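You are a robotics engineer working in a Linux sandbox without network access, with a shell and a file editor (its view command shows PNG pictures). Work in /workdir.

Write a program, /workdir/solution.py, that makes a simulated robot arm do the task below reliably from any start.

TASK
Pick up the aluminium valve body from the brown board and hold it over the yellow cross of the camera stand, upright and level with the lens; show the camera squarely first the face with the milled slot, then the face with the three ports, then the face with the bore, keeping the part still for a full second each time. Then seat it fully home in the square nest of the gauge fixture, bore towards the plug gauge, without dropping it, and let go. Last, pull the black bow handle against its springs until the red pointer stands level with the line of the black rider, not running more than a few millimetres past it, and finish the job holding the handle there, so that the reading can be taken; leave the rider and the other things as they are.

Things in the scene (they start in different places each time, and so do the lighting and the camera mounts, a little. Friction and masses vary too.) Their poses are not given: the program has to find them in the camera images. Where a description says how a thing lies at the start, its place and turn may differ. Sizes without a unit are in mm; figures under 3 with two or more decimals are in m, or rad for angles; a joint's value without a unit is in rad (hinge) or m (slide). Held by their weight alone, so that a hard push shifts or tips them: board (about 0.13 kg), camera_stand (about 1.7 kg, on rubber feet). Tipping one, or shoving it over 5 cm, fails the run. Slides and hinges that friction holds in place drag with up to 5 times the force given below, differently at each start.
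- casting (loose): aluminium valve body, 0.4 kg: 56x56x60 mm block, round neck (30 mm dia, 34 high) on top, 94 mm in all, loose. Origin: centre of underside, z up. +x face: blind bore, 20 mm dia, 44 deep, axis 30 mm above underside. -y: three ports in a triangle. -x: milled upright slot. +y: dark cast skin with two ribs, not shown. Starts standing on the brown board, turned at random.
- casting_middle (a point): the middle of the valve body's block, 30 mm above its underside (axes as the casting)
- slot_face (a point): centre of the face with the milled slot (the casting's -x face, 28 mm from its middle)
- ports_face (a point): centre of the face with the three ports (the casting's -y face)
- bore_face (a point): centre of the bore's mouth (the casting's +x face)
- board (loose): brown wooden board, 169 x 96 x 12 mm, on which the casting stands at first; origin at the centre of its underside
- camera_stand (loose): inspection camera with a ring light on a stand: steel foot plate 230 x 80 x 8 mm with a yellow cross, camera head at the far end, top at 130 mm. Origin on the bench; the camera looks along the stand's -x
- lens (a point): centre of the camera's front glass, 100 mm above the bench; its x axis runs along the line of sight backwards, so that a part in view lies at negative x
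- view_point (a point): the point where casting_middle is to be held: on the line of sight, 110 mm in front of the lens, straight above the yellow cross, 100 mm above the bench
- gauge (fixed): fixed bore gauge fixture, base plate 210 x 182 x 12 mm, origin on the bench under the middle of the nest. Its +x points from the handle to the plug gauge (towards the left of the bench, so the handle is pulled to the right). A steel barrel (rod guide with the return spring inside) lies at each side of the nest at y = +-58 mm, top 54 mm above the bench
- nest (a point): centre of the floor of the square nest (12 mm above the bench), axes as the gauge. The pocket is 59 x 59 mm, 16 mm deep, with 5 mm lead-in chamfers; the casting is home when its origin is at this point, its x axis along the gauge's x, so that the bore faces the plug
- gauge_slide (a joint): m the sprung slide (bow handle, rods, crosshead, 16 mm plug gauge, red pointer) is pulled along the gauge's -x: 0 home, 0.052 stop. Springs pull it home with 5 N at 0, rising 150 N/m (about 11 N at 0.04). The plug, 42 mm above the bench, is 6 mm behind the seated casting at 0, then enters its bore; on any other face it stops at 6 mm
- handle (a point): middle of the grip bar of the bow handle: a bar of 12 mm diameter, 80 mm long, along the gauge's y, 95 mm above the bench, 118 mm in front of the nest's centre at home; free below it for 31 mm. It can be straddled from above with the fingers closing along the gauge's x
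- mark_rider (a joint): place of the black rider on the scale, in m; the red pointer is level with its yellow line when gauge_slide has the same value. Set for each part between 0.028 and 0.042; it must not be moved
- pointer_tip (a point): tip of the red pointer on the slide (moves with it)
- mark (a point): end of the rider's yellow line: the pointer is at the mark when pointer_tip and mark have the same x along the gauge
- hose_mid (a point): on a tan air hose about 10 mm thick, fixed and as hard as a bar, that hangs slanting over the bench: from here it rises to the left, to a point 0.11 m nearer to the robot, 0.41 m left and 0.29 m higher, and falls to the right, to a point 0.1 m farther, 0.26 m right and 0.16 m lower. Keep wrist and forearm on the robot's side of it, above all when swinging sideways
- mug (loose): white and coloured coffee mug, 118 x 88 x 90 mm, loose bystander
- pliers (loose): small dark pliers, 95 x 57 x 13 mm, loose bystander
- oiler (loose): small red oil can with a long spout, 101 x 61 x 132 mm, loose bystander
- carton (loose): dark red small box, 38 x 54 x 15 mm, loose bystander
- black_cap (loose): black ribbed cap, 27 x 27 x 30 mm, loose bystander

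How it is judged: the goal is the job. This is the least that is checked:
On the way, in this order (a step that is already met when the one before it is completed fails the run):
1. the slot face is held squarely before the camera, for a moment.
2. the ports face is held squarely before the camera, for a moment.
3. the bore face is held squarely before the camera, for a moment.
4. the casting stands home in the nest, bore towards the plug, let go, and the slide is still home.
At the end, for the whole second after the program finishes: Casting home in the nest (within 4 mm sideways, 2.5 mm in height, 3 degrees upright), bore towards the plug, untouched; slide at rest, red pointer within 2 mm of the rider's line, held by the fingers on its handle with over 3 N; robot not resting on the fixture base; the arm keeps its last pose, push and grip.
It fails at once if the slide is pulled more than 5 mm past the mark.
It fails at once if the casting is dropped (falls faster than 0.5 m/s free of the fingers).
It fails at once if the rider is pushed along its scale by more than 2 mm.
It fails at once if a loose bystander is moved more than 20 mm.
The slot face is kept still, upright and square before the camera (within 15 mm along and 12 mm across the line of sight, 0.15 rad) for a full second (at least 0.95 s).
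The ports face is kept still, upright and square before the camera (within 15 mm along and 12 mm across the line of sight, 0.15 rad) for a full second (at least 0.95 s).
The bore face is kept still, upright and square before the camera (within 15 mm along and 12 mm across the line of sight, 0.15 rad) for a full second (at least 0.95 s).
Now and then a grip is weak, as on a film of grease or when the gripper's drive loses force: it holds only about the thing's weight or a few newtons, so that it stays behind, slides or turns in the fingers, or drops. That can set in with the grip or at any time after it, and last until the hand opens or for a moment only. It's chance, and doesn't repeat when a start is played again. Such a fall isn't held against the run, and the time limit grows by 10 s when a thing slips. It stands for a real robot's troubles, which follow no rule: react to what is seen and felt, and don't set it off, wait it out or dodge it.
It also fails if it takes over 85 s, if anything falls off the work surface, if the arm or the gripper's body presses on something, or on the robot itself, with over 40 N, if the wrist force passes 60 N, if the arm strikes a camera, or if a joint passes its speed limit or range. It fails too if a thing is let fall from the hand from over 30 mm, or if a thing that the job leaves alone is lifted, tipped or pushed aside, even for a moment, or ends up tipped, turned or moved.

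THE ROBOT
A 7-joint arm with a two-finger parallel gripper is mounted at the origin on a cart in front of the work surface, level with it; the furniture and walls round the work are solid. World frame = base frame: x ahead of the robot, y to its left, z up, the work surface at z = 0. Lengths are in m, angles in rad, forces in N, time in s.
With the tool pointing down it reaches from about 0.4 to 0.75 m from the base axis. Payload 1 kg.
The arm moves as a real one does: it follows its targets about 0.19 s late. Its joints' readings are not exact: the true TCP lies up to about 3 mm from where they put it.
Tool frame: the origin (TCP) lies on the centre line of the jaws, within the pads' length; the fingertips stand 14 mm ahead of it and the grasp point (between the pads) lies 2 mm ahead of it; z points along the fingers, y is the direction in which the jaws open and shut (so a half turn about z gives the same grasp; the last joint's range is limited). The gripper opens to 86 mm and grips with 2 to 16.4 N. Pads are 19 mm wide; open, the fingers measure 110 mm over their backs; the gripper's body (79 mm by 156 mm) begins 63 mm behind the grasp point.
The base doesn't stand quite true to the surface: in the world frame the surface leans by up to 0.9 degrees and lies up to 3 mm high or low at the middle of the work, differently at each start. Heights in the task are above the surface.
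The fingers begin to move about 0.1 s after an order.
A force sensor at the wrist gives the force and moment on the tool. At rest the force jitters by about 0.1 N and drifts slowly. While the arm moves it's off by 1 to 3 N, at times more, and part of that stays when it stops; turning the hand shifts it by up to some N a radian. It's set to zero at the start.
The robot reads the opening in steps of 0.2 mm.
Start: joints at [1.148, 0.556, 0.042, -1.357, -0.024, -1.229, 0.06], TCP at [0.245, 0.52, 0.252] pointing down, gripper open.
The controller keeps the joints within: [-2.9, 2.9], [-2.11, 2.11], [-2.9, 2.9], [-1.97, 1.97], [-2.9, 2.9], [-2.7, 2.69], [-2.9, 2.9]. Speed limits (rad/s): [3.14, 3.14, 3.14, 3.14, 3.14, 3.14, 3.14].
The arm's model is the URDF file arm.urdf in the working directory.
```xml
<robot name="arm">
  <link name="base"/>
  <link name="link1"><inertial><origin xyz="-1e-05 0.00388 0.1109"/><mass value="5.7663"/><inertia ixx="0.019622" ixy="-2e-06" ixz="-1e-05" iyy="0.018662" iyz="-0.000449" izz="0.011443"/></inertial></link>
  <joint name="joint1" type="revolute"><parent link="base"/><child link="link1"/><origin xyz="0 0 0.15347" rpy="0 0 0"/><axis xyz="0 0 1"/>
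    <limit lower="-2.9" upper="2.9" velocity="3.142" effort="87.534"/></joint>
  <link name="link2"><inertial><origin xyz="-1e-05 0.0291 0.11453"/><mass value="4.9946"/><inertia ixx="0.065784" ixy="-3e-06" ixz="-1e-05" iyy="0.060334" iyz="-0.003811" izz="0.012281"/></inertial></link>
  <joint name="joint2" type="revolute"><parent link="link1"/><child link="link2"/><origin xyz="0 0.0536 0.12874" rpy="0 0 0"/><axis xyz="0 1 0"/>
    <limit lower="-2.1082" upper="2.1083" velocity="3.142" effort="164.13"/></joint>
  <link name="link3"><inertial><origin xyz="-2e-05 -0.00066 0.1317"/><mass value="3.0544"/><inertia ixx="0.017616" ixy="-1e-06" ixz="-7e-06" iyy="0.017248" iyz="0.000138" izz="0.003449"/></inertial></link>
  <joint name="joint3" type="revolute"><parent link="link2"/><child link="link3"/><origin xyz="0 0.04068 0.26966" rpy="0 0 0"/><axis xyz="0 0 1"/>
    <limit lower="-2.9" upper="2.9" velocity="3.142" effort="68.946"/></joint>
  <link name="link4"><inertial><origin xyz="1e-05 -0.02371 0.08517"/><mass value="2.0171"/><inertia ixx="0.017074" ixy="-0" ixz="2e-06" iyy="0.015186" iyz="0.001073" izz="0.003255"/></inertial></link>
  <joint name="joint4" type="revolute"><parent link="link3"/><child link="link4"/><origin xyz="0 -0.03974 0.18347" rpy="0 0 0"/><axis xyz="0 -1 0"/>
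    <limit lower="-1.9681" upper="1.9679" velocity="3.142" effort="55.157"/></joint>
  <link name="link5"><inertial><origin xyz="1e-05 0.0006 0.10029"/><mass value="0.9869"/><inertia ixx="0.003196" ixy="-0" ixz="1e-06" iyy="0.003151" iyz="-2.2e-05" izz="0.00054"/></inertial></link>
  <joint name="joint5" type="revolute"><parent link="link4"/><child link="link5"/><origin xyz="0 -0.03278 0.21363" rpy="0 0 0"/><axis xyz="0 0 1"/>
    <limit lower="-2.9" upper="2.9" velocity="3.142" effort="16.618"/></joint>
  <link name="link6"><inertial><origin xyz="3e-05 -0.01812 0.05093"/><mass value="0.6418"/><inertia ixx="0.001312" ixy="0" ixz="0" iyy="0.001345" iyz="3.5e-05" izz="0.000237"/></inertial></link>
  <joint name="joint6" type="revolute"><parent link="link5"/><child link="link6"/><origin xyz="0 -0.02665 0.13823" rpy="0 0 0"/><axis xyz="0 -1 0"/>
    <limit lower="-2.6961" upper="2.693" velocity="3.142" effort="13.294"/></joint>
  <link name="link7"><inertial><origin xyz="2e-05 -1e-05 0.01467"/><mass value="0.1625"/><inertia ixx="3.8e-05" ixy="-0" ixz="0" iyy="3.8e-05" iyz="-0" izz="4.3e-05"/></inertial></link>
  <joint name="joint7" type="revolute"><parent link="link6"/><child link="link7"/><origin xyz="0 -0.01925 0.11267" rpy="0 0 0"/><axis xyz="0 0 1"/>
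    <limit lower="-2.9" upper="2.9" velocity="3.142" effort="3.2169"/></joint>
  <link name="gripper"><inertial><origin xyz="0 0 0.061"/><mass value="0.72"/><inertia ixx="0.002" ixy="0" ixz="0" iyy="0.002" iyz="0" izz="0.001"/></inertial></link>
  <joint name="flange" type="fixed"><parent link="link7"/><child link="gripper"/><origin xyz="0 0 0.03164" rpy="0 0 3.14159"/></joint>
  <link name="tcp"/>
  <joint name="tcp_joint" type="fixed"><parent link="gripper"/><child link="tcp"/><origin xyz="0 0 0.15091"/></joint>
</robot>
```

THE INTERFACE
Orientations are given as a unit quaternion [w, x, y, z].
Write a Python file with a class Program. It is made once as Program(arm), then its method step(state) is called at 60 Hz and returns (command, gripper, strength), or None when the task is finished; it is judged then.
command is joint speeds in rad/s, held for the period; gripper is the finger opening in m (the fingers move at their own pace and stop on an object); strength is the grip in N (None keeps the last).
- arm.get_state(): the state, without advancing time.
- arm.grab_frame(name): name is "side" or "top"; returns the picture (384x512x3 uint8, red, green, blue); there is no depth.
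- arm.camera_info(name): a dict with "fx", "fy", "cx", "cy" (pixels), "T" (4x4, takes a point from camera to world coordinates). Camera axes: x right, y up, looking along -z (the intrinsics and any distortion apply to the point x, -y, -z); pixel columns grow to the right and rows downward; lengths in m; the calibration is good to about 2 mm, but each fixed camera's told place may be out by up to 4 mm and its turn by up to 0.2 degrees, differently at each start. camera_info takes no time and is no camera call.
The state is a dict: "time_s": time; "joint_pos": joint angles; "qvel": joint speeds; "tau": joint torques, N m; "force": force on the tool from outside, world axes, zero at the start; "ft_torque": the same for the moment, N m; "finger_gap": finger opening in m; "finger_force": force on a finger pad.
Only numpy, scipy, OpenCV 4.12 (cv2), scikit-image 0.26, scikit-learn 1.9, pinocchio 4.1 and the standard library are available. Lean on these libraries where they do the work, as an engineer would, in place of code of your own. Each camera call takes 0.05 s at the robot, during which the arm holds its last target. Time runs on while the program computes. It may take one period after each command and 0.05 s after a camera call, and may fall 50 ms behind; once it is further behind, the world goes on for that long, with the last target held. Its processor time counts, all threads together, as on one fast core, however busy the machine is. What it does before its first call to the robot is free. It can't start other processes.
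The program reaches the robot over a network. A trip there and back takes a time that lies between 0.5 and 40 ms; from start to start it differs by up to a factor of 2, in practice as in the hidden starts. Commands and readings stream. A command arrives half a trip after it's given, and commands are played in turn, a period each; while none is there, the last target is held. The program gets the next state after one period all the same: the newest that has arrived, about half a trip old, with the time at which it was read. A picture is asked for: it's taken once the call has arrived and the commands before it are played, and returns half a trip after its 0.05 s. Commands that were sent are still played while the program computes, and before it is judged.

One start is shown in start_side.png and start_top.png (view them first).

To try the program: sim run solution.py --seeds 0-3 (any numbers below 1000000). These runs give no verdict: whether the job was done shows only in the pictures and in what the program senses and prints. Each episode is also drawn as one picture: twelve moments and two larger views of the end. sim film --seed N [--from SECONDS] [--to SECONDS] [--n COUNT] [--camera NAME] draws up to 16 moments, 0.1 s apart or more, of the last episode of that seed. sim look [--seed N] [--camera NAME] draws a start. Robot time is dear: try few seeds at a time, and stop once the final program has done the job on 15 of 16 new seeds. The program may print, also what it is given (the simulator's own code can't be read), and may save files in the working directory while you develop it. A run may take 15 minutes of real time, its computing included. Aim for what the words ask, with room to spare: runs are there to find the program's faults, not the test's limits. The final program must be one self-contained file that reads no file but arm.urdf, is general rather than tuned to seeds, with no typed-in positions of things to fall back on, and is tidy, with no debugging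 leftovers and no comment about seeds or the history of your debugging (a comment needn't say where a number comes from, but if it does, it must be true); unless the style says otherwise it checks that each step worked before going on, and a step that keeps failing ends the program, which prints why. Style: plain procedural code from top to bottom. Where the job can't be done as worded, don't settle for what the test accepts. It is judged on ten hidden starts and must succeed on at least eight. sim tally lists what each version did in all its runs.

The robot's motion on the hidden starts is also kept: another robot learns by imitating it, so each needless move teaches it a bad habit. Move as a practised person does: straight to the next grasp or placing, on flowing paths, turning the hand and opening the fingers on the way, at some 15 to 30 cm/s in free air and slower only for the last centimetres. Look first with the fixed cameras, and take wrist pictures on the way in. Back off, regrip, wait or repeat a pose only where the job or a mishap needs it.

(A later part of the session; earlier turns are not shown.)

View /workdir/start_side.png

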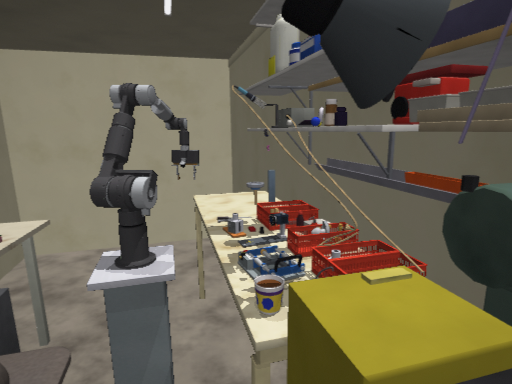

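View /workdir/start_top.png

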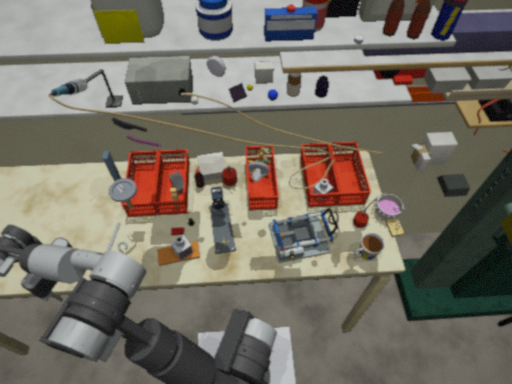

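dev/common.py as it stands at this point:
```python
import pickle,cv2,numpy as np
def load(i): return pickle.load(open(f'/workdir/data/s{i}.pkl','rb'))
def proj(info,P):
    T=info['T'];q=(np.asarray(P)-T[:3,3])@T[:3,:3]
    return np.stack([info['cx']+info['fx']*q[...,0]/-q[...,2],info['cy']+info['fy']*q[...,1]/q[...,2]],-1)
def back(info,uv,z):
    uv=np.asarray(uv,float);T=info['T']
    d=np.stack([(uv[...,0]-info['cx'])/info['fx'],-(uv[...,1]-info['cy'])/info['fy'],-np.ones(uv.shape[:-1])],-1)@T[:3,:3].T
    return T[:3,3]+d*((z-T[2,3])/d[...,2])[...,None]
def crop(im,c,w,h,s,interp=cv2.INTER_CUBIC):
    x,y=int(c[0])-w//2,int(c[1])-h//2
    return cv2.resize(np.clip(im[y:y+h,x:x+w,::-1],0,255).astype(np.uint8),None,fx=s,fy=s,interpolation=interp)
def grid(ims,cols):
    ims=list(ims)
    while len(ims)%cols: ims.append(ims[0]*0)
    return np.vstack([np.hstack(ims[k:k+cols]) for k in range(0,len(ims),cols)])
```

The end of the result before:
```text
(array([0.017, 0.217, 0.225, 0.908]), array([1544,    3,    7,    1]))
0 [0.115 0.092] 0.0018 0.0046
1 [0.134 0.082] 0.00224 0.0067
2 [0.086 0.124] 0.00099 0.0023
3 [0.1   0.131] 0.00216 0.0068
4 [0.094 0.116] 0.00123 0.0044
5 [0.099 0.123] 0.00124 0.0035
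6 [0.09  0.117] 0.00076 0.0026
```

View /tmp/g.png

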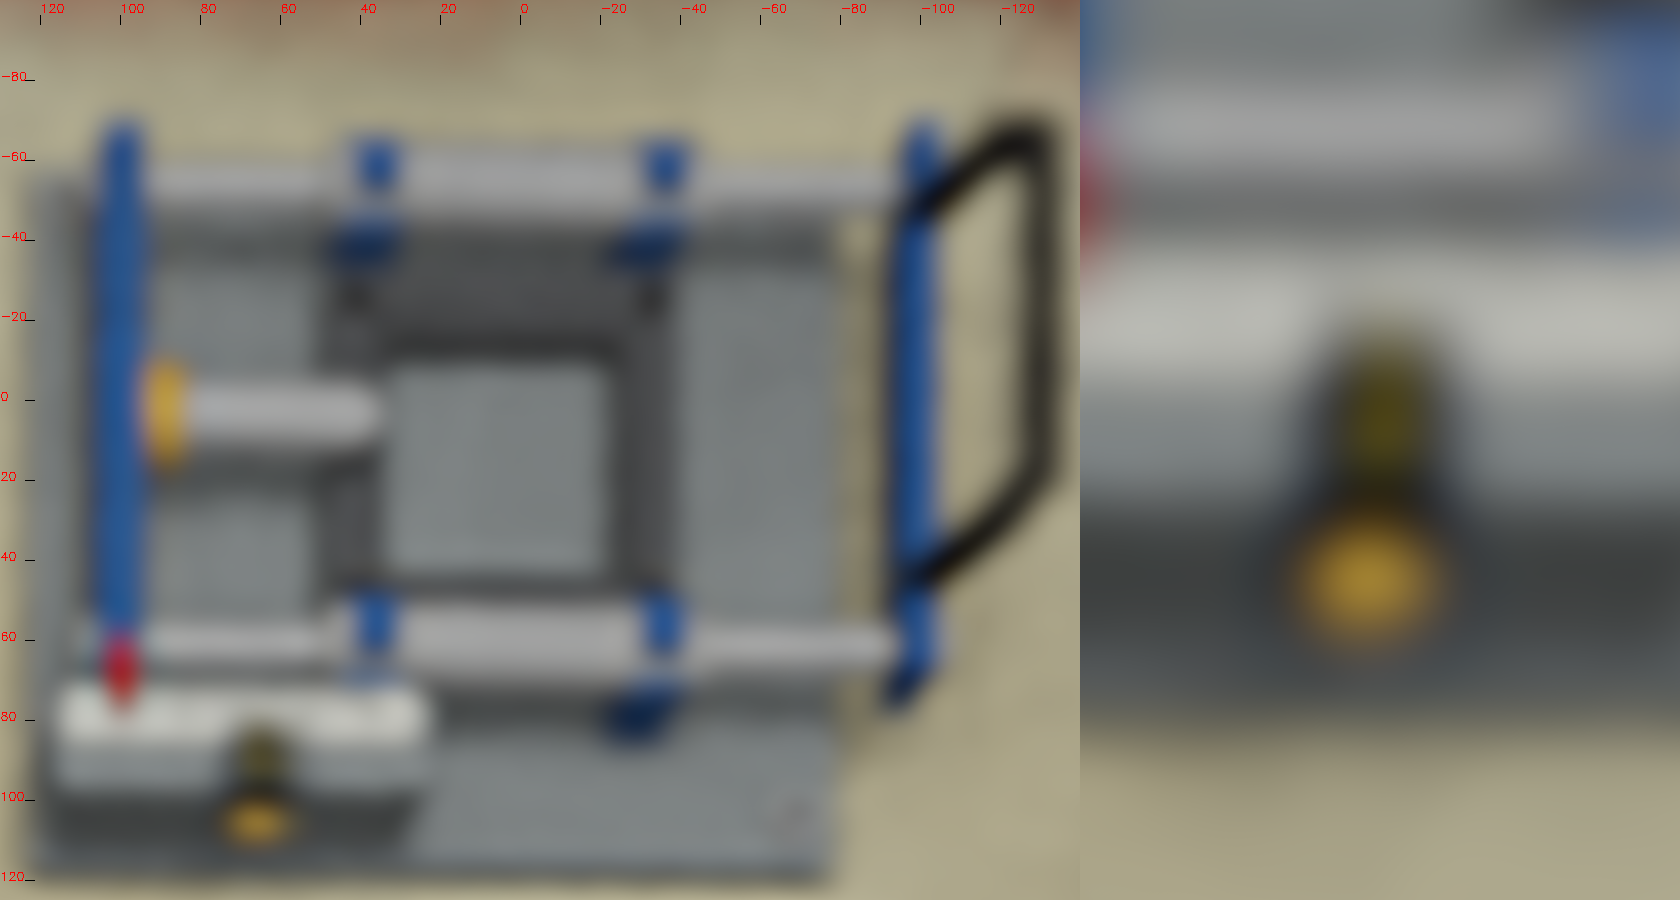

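```bash
cd /workdir && cat > dev/core.py <<'E'
import numpy as np, cv2, pinocchio as pin
from scipy.spatial.transform import Rotation
from scipy.optimize import least_squares

ROBOT = pin.buildModelFromUrdf("/workdir/arm.urdf")
ROBOT_DATA = ROBOT.createData()
TCP = ROBOT.getFrameId("tcp")
LENS_BLUR = {"top": 0.85, "side": 0.3}
CORNERS = np.array([[i, j, k] for i in (0, 1) for j in (0, 1) for k in (0, 1)], float)

def frame(origin=(0, 0, 0), yaw=0.0):
    T = np.eye(4)
    T[:3, :3] = pin.exp3(np.array([0.0, 0.0, yaw]))
    T[:3, 3] = origin
    return T
def turned(T, rotvec):
    T = T.copy()
    T[:3, :3] = pin.exp3(np.asarray(rotvec, float)) @ T[:3, :3]
    return T
def heading(T): return np.arctan2(T[1, 0], T[0, 0])
def place(T, mm): return 1e-3 * np.asarray(mm, float) @ T[:3, :3].T + T[:3, 3]
def tool_pose(q):
    pin.framesForwardKinematics(ROBOT, ROBOT_DATA, q)
    return ROBOT_DATA.oMf[TCP].homogeneous
def box(stuff, x0, x1, y0, y1, z0, z1, tone=1.0):
    return stuff, tone, np.array([x0, y0, z0], "f4"), np.array([x1, y1, z1], "f4"), 0.0
def rod(stuff, a, b, radius, tone=1.0):
    return stuff, tone, np.array(a, "f4"), np.array(b, "f4"), radius
def project(cam, points):
    p = (points - cam["T"][:3, 3]) @ cam["T"][:3, :3]
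    return np.stack([cam["cx"] - cam["fx"] * p[..., 0] / p[..., 2], cam["cy"] + cam["fy"] * p[..., 1] / p[..., 2]], -1)
def blur(image, sigma):
    return cv2.GaussianBlur(image, (0, 0), sigma, borderType=cv2.BORDER_REPLICATE)
def outlines(cam, shapes, T):
    a, b = np.array([s[2] for s in shapes]), np.array([s[3] for s in shapes])
    along = (b - a) ** 2 / ((b - a) ** 2).sum(1, keepdims=True)
    swell = np.array([[s[4]] for s in shapes]) * np.sqrt(np.maximum(1 - along, 0))
    lo, hi = np.minimum(a, b) - swell, np.maximum(a, b) + swell
    uv = project(cam, place(T, lo[:, None] + CORNERS * (hi - lo)[:, None]))
    return np.floor(uv.min(1) + 0.5).astype(int), np.floor(uv.max(1) + 1.5).astype(int)
def window(cam, shapes, T, margin):
    lo, hi = outlines(cam, shapes, T)
    return np.clip(lo.min(0) - margin, 0, (510, 382)), np.clip(hi.max(0) + margin, 2, (512, 384))
def hit_box(eye, rays, lo, hi):
    t0, t1 = (lo - eye)[:, None] / rays, (hi - eye)[:, None] / rays
    entry = np.minimum(t0, t1)
    t = entry.max(0)
    return t, t < np.maximum(t0, t1).min(0), -np.sign(rays) * (entry == t)
def hit_rod(eye, rays, a, b, radius):
    length = np.linalg.norm(b - a)
    axis = (b - a) / length
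    eye_along, rays_along = (eye - a) @ axis, axis @ rays
    eye_across, across = eye - a - eye_along * axis, rays - axis[:, None] * rays_along
    speed = (across * across).sum(0)
    nearest = -(eye_across @ across) / speed
    miss = eye_across[:, None] + nearest * across
    half = np.sqrt((radius ** 2 - (miss * miss).sum(0)) / speed)
    t0, t1 = -eye_along / rays_along, (length - eye_along) / rays_along
    t = np.maximum(nearest - half, np.minimum(t0, t1))
    normal = np.where(t > nearest - half, -np.sign(rays_along) * axis[:, None], (miss - half * across) / radius)
    return t, t < np.minimum(nearest + half, np.maximum(t0, t1)), normal
def render(cam, shapes, T, lo, hi, n=3):
    i, j = np.divmod(np.arange(n * n), n)
    u = np.arange(lo[0], hi[0])[None, :, None] + (i + (j + 0.5) / n) / n - 0.5
    v = np.arange(lo[1], hi[1])[:, None, None] + (j + (n - i - 0.5) / n) / n - 0.5
    x, y = ((u - cam["cx"]) / cam["fx"]).astype("f4"), ((cam["cy"] - v) / cam["fy"]).astype("f4")
    C = (np.linalg.inv(T) @ cam["T"]).astype("f4")
    rays = np.stack([C[k, 0] * x + C[k, 1] * y - C[k, 2] for k in range(3)])
    depth = np.full(rays.shape[1:], np.inf, "f4")
    which = np.zeros(depth.shape, int)
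    normals = np.zeros(rays.shape, "f4")
    starts, ends = (np.maximum(c - lo, 0) for c in outlines(cam, shapes, T))
    for k, (_, _, a, b, radius) in enumerate(shapes):
        part = np.s_[..., starts[k, 1]:ends[k, 1], starts[k, 0]:ends[k, 0], :]
        size, some = depth[part].shape, rays[part].reshape(3, -1)
        with np.errstate(all="ignore"):
            t, hit, normal = hit_rod(1e3 * C[:3, 3], some, a, b, radius) if radius else hit_box(1e3 * C[:3, 3], some, a, b)
        hit = hit.reshape(size) & (t.reshape(size) < depth[part])
        np.copyto(depth[part], t.reshape(size), where=hit)
        np.copyto(which[part], k + 1, where=hit)
        np.copyto(normals[part], normal.reshape((3,) + size), where=hit)
    stuffs = sorted({s[0] for s in shapes})
    stuff = np.array([0] + [stuffs.index(s[0]) for s in shapes])[which]
    tone = np.array([0.0] + [s[1] for s in shapes])[which].ravel() / n ** 2
    h, w = depth.shape[:2]
    cell = (np.arange(h * w).reshape(h, w, 1) * len(stuffs) + stuff).ravel()
    terms = [np.bincount(cell, tone * f, h * w * len(stuffs)) for f in (1, *normals.reshape(3, -1))]
    return np.dstack([(which == 0).mean(2), np.stack(terms, -1).reshape(h, w, -1)]).astype("f4")
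def shifted(cam, shift): return dict(cam, cx=cam["cx"] + shift[0], cy=cam["cy"] + shift[1])
def compare(view, shift, shapes, T, variants, soft, n=3, show=False):
    cam = shifted(view, shift)
    lo, hi = window(cam, shapes, T, 5)
    part = np.s_[lo[1]:hi[1], lo[0]:hi[0]]
    sigma = np.hypot(view["blur"], soft)
    sharp = render(cam, shapes, T, lo, hi, n)
    layers, image, free = blur(sharp, sigma), blur(view["image"][part], soft), ~view["hidden"][part]
    clear = ((layers[..., 0] > 0.96) & free).astype("f4") + 1e-9
    behind = sum(k * blur(image * clear[..., None], s) for k, s in ((1, 1.3 + soft), (0.01, 5))) / sum(k * blur(clear, s) for k, s in ((1, 1.3 + soft), (0.01, 5)))[..., None]
    used = (cv2.dilate((sharp[..., 0] < 0.9).astype("u1"), np.ones((5, 5))) > 0) & free
    A, target = layers[used][:, 1:].astype(float), (image - layers[..., :1] * behind)[used]
    if len(A) < 30:
        return np.zeros((len(variants) + 2,) * 2), np.zeros(len(variants) + 2), np.inf
    ridge, weight = np.diag(np.tile([0.002, 0.05, 0.05, 0.05], A.shape[1] // 4)), np.ones(len(A))
    for _ in range(3):
        solver = np.linalg.solve((A.T * weight) @ A + ridge, A.T * weight)
        colours = solver @ target
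        residual = target - A @ colours
        error = (residual ** 2).sum(1)
        scale = 3 * max(np.median(error), 30.0)
        weight = (1 + error / scale) ** -1.5
    if show: return image, layers[..., 1:] @ colours + layers[..., :1] * behind, used
    changes = [-np.gradient(layers, axis=1), -np.gradient(layers, axis=0)]
    changes += [blur(render(cam, s, P, lo, hi, n) - sharp, sigma) for s, P in variants]
    J = np.array([c[used][:, 1:] @ colours + c[used][:, :1] * behind[used] for c in changes])
    root = np.sqrt(weight / scale)[:, None]
    J = ((J - A @ (solver @ J)) * root).reshape(len(J), -1)
    return J @ J.T, J @ (residual * root).ravel(), np.log(error + 60).mean()
def fit(views, draw, T, axes=((0, 0, 1),), extras=(), softs=(2, 2, 1.2, 1.2, 0.6, 0.6, 0.4, 0.4), shifts=None, n=3):
    extras, axes, m = np.array(extras, float), 0.03 * np.reshape(axes, (-1, 3)), 2 * len(views)
    shifts = np.zeros((len(views), 2)) if shifts is None else np.array(shifts)
    for soft in softs:
        shapes = draw(*extras)
        variants = [(shapes, turned(T, a)) for a in axes] + [(draw(*(extras + e)), T) for e in np.eye(len(extras))]
        H, g, costs = 0.05 * np.eye(m + len(variants)), np.zeros(m + len(variants)), []
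        for i, view in enumerate(views):
            rows = [2 * i, 2 * i + 1, *range(m, len(g))]
            h, b, cost = compare(view, shifts[i], shapes, T, variants, soft, n)
            H[np.ix_(rows, rows)] += h
            g[rows] += b
            costs.append(cost)
        step = np.clip(1.3 * np.linalg.solve(H, g), -4, 4)
        shifts = shifts + np.clip(step[:m], -1.5, 1.5).reshape(-1, 2)
        T, extras = turned(T, step[m:m + len(axes)] @ axes), extras + step[m + len(axes):]
    return dict(T=T, extras=extras, shifts=shifts, costs=costs, sigma=np.sqrt(np.diag(np.linalg.inv(H))))
ARM_RODS = [(3, (0, 0, -230), (0, 0, 150), 60), (4, (0, 85, 0), (0, -65, 0), 68), (5, (0, 0, -190), (0, 0, 70), 48),
            (6, (0, 55, 0), (0, -35, 0), 48), (7, (0, 0, -100), (0, 0, 0), 32)]
def cover(cam, rods):
    mask = np.zeros((384, 512), "u1")
    for a, b, radius in rods:
        width = 2e-3 * radius * cam["fx"] / ((cam["T"][:3, 3] - (a + b) / 2) @ cam["T"][:3, 2])
        cv2.line(mask, *(tuple(int(c) for c in np.round(8 * project(cam, p))) for p in (a, b)), 1, int(width + 1.5), shift=3)
    return mask > 0
def arm_rods(q):
    tool_pose(q)
    return [(*place(ROBOT_DATA.oMi[j].homogeneous, [a, b]), r) for j, a, b, r in ARM_RODS]
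def hand_rods(q, gap):
    y = 500 * gap + 7
    rods = [((0, -58, z), (0, 58, z), 27) for z in (-82, -100, -120)] + [((-40, 0, -100), (-40, 0, -65), 16), ((0, y, -70), (0, y, 6), 10), ((0, -y, -70), (0, -y, 6), 10)]
    return [(*place(tool_pose(q), [a, b]), r) for a, b, r in rods]
E
cat > dev/mod2.py <<'E'
from core import *
import pickle,glob
from common import load,grid,crop
def mkviews(d,ims,st,hand=True):
    V=[]
    for c in('top','side'):
        cam=d[c+'_info'];q=st['joint_pos']
        V.append(dict(cam,name=c,blur=LENS_BLUR[c],image=np.mean(ims[c],0).astype('f4'),hidden=cover(cam,arm_rods(q)+(hand_rods(q,st['finger_gap']) if hand else []))))
    return V
def up(a,s): return cv2.resize(np.clip(a[...,::-1],0,255).astype(np.uint8),None,fx=s,fy=s,interpolation=cv2.INTER_NEAREST)
def show(V,M,f,s=6,size=(400,1400)):
    out=[]
    for v,x in zip(V,f['shifts']):
        I,S,m=compare(v,x,M,f['T'],[],.1,show=True)
        o=np.zeros(size+(3,),np.uint8);x=np.hstack([up(I,s),up(S*m[...,None],s),up((128+2*(I-S))*m[...,None],s)])[:size[0],:size[1]];o[:x.shape[0],:x.shape[1]]=x;out.append(o)
    return out
G=dict(px0=-90,py0=-82,nw=45,nwy=45,cx0=94,cx1=106,cy=68,cz0=31,cz1=55,hx0=-104,hx1=-94,hy=68,hz0=30,hz1=55,
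 postx=36,postw=6.5,posty=13,postz=44,capy=7,capz=56,bl=48,rr=7,colx=84,colr=13,sx0=23,sx1=116,sy0=72,sy1=96,sz=53,wy1=85,
 ptx=100,ptw=4.5,pty0=60,ptym=72,pty1=79,ptn=2,ptz0=55,ptz1=60,rw=7,ry0=84,ry1=100,rz0=38,rz1=61,rym=96,kr=5,kz=48,ky=109,by=46,bx=-100,bz=55,bar=42,lw=1.5,mx=-114,my=46,mz=86,lr=6,rx1=110,rx0=-108)
def gauge(g,slide=0,mark=35):
    g=type('o',(),g);s=-slide;r=g.ptx-mark
    M=[box('plate',g.px0,g.px0+210,g.py0,g.py0+182,0,12),
       box('blue',g.cx0+s,g.cx1+s,-g.cy,g.cy,g.cz0,g.cz1),box('blue',g.hx0+s,g.hx1+s,-g.hy,g.hy,g.hz0,g.hz1),
       rod('steel',(34+s,0,42),(g.cx0+s,0,42),8),rod('brass',(g.colx+s,0,42),(g.cx0+s,0,42),g.colr),
       box('plate',g.sx0,g.sx1,g.sy0,g.sy1,12,g.sz),box('white',g.sx0,g.sx1,g.sy0,g.wy1,g.sz,g.sz+.5),
       box('red',g.ptx-g.ptw+s,g.ptx+g.ptw+s,g.pty0,g.ptym,g.ptz0,g.ptz1),box('red',g.ptx-g.ptn+s,g.ptx+g.ptn+s,g.ptym,g.pty1,g.ptz0,g.ptz1),
       box('black',r-g.rw,r+g.rw,g.ry0,g.ry1,g.sz,g.rz1),box('black',r-g.rw,r+g.rw,g.rym,g.ry1,g.rz0,g.sz),box('line',r-g.lw,r+g.lw,g.ry0,g.ry1-2,g.rz1,g.rz1+.3),rod('brass',(r,g.ry1,g.kz),(r,g.ky,g.kz),g.kr),
       rod('black',(-118+s,-g.bar,95),(-118+s,g.bar,95),6)]
    for k in(-1,1):
        for w,z in((29.5,24),(32.5,28)):
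            M+=[box('nest',*sorted((k*w,k*g.nw)),-g.nwy,g.nwy,12,z),box('nest',-g.nw,g.nw,*sorted((k*w,k*g.nwy)),12,z)]
        M+=[rod('steel',(-g.bl,58*k,42),(g.bl,58*k,42),12),rod('steel',(g.rx0+s,58*k,42),(g.rx1+s,58*k,42),g.rr),
            rod('black',(g.bx+s,g.by*k,g.bz),(g.mx+s,g.my*k,g.mz),g.lr),rod('black',(g.mx+s,g.my*k,g.mz-2),(-118+s,(g.bar-1)*k,96),g.lr)]
        for x in(-g.postx,g.postx):
            M+=[box('blue',x-g.postw,x+g.postw,58*k-g.posty,58*k+g.posty,12,g.postz),box('blue',x-g.postw,x+g.postw,58*k-g.capy,58*k+g.capy,g.postz,g.capz)]
    return M
S=dict(x0=-40,z0=1,z1=9,hx0=135,hx1=195,hw=24,hz0=76,hz1=124,rr=28,rx0=108,rx1=120,lr=17,postx=170,postr=9,fw=20,fz=16,cl=20,cw=1.5,lx0=165,lx1=180,lw=20,lz=130,bx=-30,by=30,br=4)
def stand(g):
    g=type('o',(),g)
    return [box('plate',g.x0,g.x0+230,-40,40,g.z0,g.z1),box('yellow',-g.cl,g.cl,-g.cw,g.cw,g.z1,g.z1+.3),box('yellow',-g.cw,g.cw,-g.cl,g.cl,g.z1,g.z1+.3),
      box('head',g.hx0,g.hx1,-g.hw,g.hw,g.hz0,g.hz1),rod('black',(g.rx0,0,100),(g.rx1,0,100),g.rr),rod('black',(g.rx1,0,100),(g.hx0,0,100),g.lr),
      rod('steel',(g.postx,0,8),(g.postx,0,80),g.postr),box('steel',g.postx-g.fw,g.postx+g.fw,-g.fw,g.fw,8,g.fz),box('steel',g.lx0,g.lx1,-g.lw,g.lw,g.hz1,g.lz),
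      rod('steel',(g.bx,g.by,8),(g.bx,g.by,g.z1+2),g.br),rod('steel',(g.bx,-g.by,8),(g.bx,-g.by,g.z1+2),g.br)]
C=dict(sw=5.5,sz0=8,sz1=52,hr=7,pr=4.5,px=13,pz0=18,pz1=43,th=1.5,ts=3,tk=6,tp=3,kw=27,sd=0.2)
def casting(g):
    g=type('o',(),g)
    return [box('alu',-28,28,-28,28,-30,30),rod('alu',(0,0,30),(0,0,64),15),rod('alu',(0,0,64),(0,0,64.2),g.hr,g.th/10),
      box('alu',-28.2,-28,-g.sw,g.sw,g.sz0-30,g.sz1-30,g.ts/10),rod('alu',(28,0,0),(28.2,0,0),10,.4),box('alu',-g.kw,g.kw,28,28.3,-29,29,g.tk/10)]+[
      rod('alu',(x,-28,z-30),(x,-28.2,z-30),g.pr,g.tp/10) for x,z in((0,g.pz1),(-g.px,g.pz0),(g.px,g.pz0))]
H=dict(x=0,r=23,y=55,z0=-138,z1=-66,rim=3,wr=24,wz=-165,ar=26,az=-250,cx0=-55,cw=12,cz0=-85,cz1=-62)
def hand(g):
    g=type('o',(),g);r=g.r;t=r-g.rim
    M=[box('body',g.x-r,g.x+r,-g.y,g.y,g.z0,g.z1),box('lid',g.x-t,g.x+t,-g.y,g.y,g.z0-.3,g.z0),rod('lid',(0,0,g.wz),(0,0,g.z0),g.wr),rod('body',(0,0,g.az),(0,0,g.wz),g.ar),
       box('eye',g.cx0,-20,-g.cw,g.cw,g.cz0,g.cz1)]
    for k in(-1,1): M+=[rod('body',(g.x,k*g.y,g.z0),(g.x,k*g.y,g.z1),r),rod('lid',(g.x,k*g.y,g.z0-.3),(g.x,k*g.y,g.z0),t)]
    return M
E
cat > dev/geo2.py <<'E'
from mod2 import *
from multiprocessing import Pool
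import sys
def one(a):
    V,mk,g,keys,f,axes=a
    f=fit(V,lambda *e:mk(g,*e),f['T'],axes,f['extras'],(.8,.5,.4,.4),f['shifts'],4);T,ex=f['T'],f['extras']
    M=mk(g,*ex)
    var=[(M,turned(T,.03*np.array(x))) for x in axes]+[(mk(g,*(ex+e)),T) for e in np.eye(len(ex))];p0=len(var)
    sg=np.random.default_rng().choice([-1,1],len(keys))
    var+=[(mk(dict(g,**{k:g[k]+.8*s}),*ex),T) for k,s in zip(keys,sg)]
    n=len(V);m=2*n+len(var);Hh=np.zeros((m,m));b=np.zeros(m);S_=np.r_[np.ones(2+p0),sg]
    for i,v in enumerate(V):
        h,bb,cost=compare(v,f['shifts'][i],M,T,var,.4,4)
        ix=[2*i,2*i+1]+list(range(2*n,m));Hh[np.ix_(ix,ix)]+=h*S_*S_[:,None];b[ix]+=bb*S_
    p=m-len(keys);K=np.linalg.solve(Hh[:p,:p]+1e-3*np.eye(p),Hh[:p,p:])
    return Hh[p:,p:]-Hh[p:,:p]@K,b[p:]-K.T@b[:p],f
def optimise(Vs,mk,g,fs,iters,axes=((0,0,1),),fixed=()):
    keys=[k for k in g if k not in fixed];g=dict(g)
    with Pool(4) as P:
        for it in range(iters):
            r=P.map(one,[(V,mk,g,keys,f,axes) for V,f in zip(Vs,fs)])
            Hh=sum(x[0] for x in r);b=sum(x[1] for x in r);fs=[x[2] for x in r]
            x=np.clip(np.linalg.solve(Hh+np.eye(len(keys))*.2*len(Vs)/24,b)*.8*1.3,-2,2)
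            for k,v in zip(keys,x): g[k]=round(float(g[k]+v),2)
            if it%4==0 or it==iters-1: print(it,np.mean([f['costs'] for f in fs],0).round(4),np.abs(x).max().round(2),flush=True)
    print({k:round(v,1) for k,v in g.items()});return g,fs
if __name__=='__main__':
    g0,poses=pickle.load(open('data/gauge.pkl','rb'));D=[load(i) for i in range(24)]
    fs=[dict(T=p[0],extras=np.r_[0,p[1]],shifts=p[2]) for p in poses]
    Vs=[mkviews(d,d,d['st']) for d in D]
    def mk(g,m): return gauge(g,0,m)
    for f in fs: f['extras']=f['extras'][1:]
    for bt,bs in((.6,.1),(.7,.3),(.85,.4),(1.,.5)):
        print(bt,bs,np.mean([[compare(dict(v,blur=b),s,mk(G,*f['extras']),f['T'],[],.1)[2] for v,s,b in zip(V,f['shifts'],(bt,bs))] for V,f in zip(Vs,fs)],0))
    g,fs=optimise(Vs,mk,G,fs,16)
    for bt,bs in((.6,.1),(.7,.3),(.85,.4),(1.,.5)):
        print(bt,bs,np.mean([[compare(dict(v,blur=b),s,mk(g,*f['extras']),f['T'],[],.1)[2] for v,s,b in zip(V,f['shifts'],(bt,bs))] for V,f in zip(Vs,fs)],0))
    pickle.dump((g,fs),open('data/gauge2.pkl','wb'));print(np.round([f['extras'][0] for f in fs],1))
    cv2.imwrite('/tmp/g.png',grid(sum([show(Vs[i],mk(g,*fs[i]['extras']),fs[i],7,(450,1900)) for i in(2,11)],[]),1))
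E
export OMP_NUM_THREADS=1 OPENBLAS_NUM_THREADS=1; time python3 dev/geo2.py
```

View /tmp/g.png

```text
0.6 0.1 [5.48248506 6.18271986]
0.7 0.3 [5.43953905 6.1758618 ]
0.85 0.4 [5.41840294 6.18056552]
1.0 0.5 [5.44336711 6.18625636]
0 [5.4042 6.128 ] 1.96
4 [5.3018 6.0772] 0.6
8 [5.2965 6.0806] 0.5
12 [5.2934 6.0834] 0.34
15 [5.2972 6.0908] 0.42
{'px0': -91.1, 'py0': -84.2, 'nw': 44.9, 'nwy': 49.4, 'cx0': 93.9, 'cx1': 106.9, 'cy': 66.8, 'cz0': 30.7, 'cz1': 54.8, 'hx0': -104.1, 'hx1': -93.9, 'hy': 67.4, 'hz0': 28.4, 'hz1': 54.7, 'postx': 36.0, 'postw': 7.1, 'posty': 12.0, 'postz': 46.6, 'capy': 6.2, 'capz': 54.0, 'bl': 49.5, 'rr': 7.6, 'colx': 84.3, 'colr': 12.6, 'sx0': 23.7, 'sx1': 116.1, 'sy0': 73.0, 'sy1': 96.7, 'sz': 51.7, 'wy1': 85.8, 'ptx': 100.1, 'ptw': 4.0, 'pty0': 62.7, 'ptym': 73.6, 'pty1': 79.5, 'ptn': 2.7, 'ptz0': 52.4, 'ptz1': 59.4, 'rw': 6.8, 'ry0': 86.4, 'ry1': 100.8, 'rz0': 33.1, 'rz1': 63.3, 'rym': 98.5, 'kr': 4.7, 'kz': 47.0, 'ky': 109.1, 'by': 45.9, 'bx': -99.6, 'bz': 49.4, 'bar': 41.0, 'lw': 3.9, 'mx': -111.5, 'my': 46.0, 'mz': 87.2, 'lr': 5.1, 'rx1': 112.6, 'rx0': -107.7}
0.6 0.1 [5.35710974 6.10547321]
0.7 0.3 [5.30617145 6.09783686]
0.85 0.4 [5.2931209  6.09520198]
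1.0 0.5 [5.34122395 6.10627655]
[29.8 40.  32.1 41.  41.1 35.2 28.6 32.1 42.2 31.4 30.4 35.9 36.4 34.6
 30.3 33.8 36.2 37.7 39.5 34.2 38.8 30.4 34.2 35.3]

real	1m35.096s
user	5m20.886s
sys	0m13.960s
```

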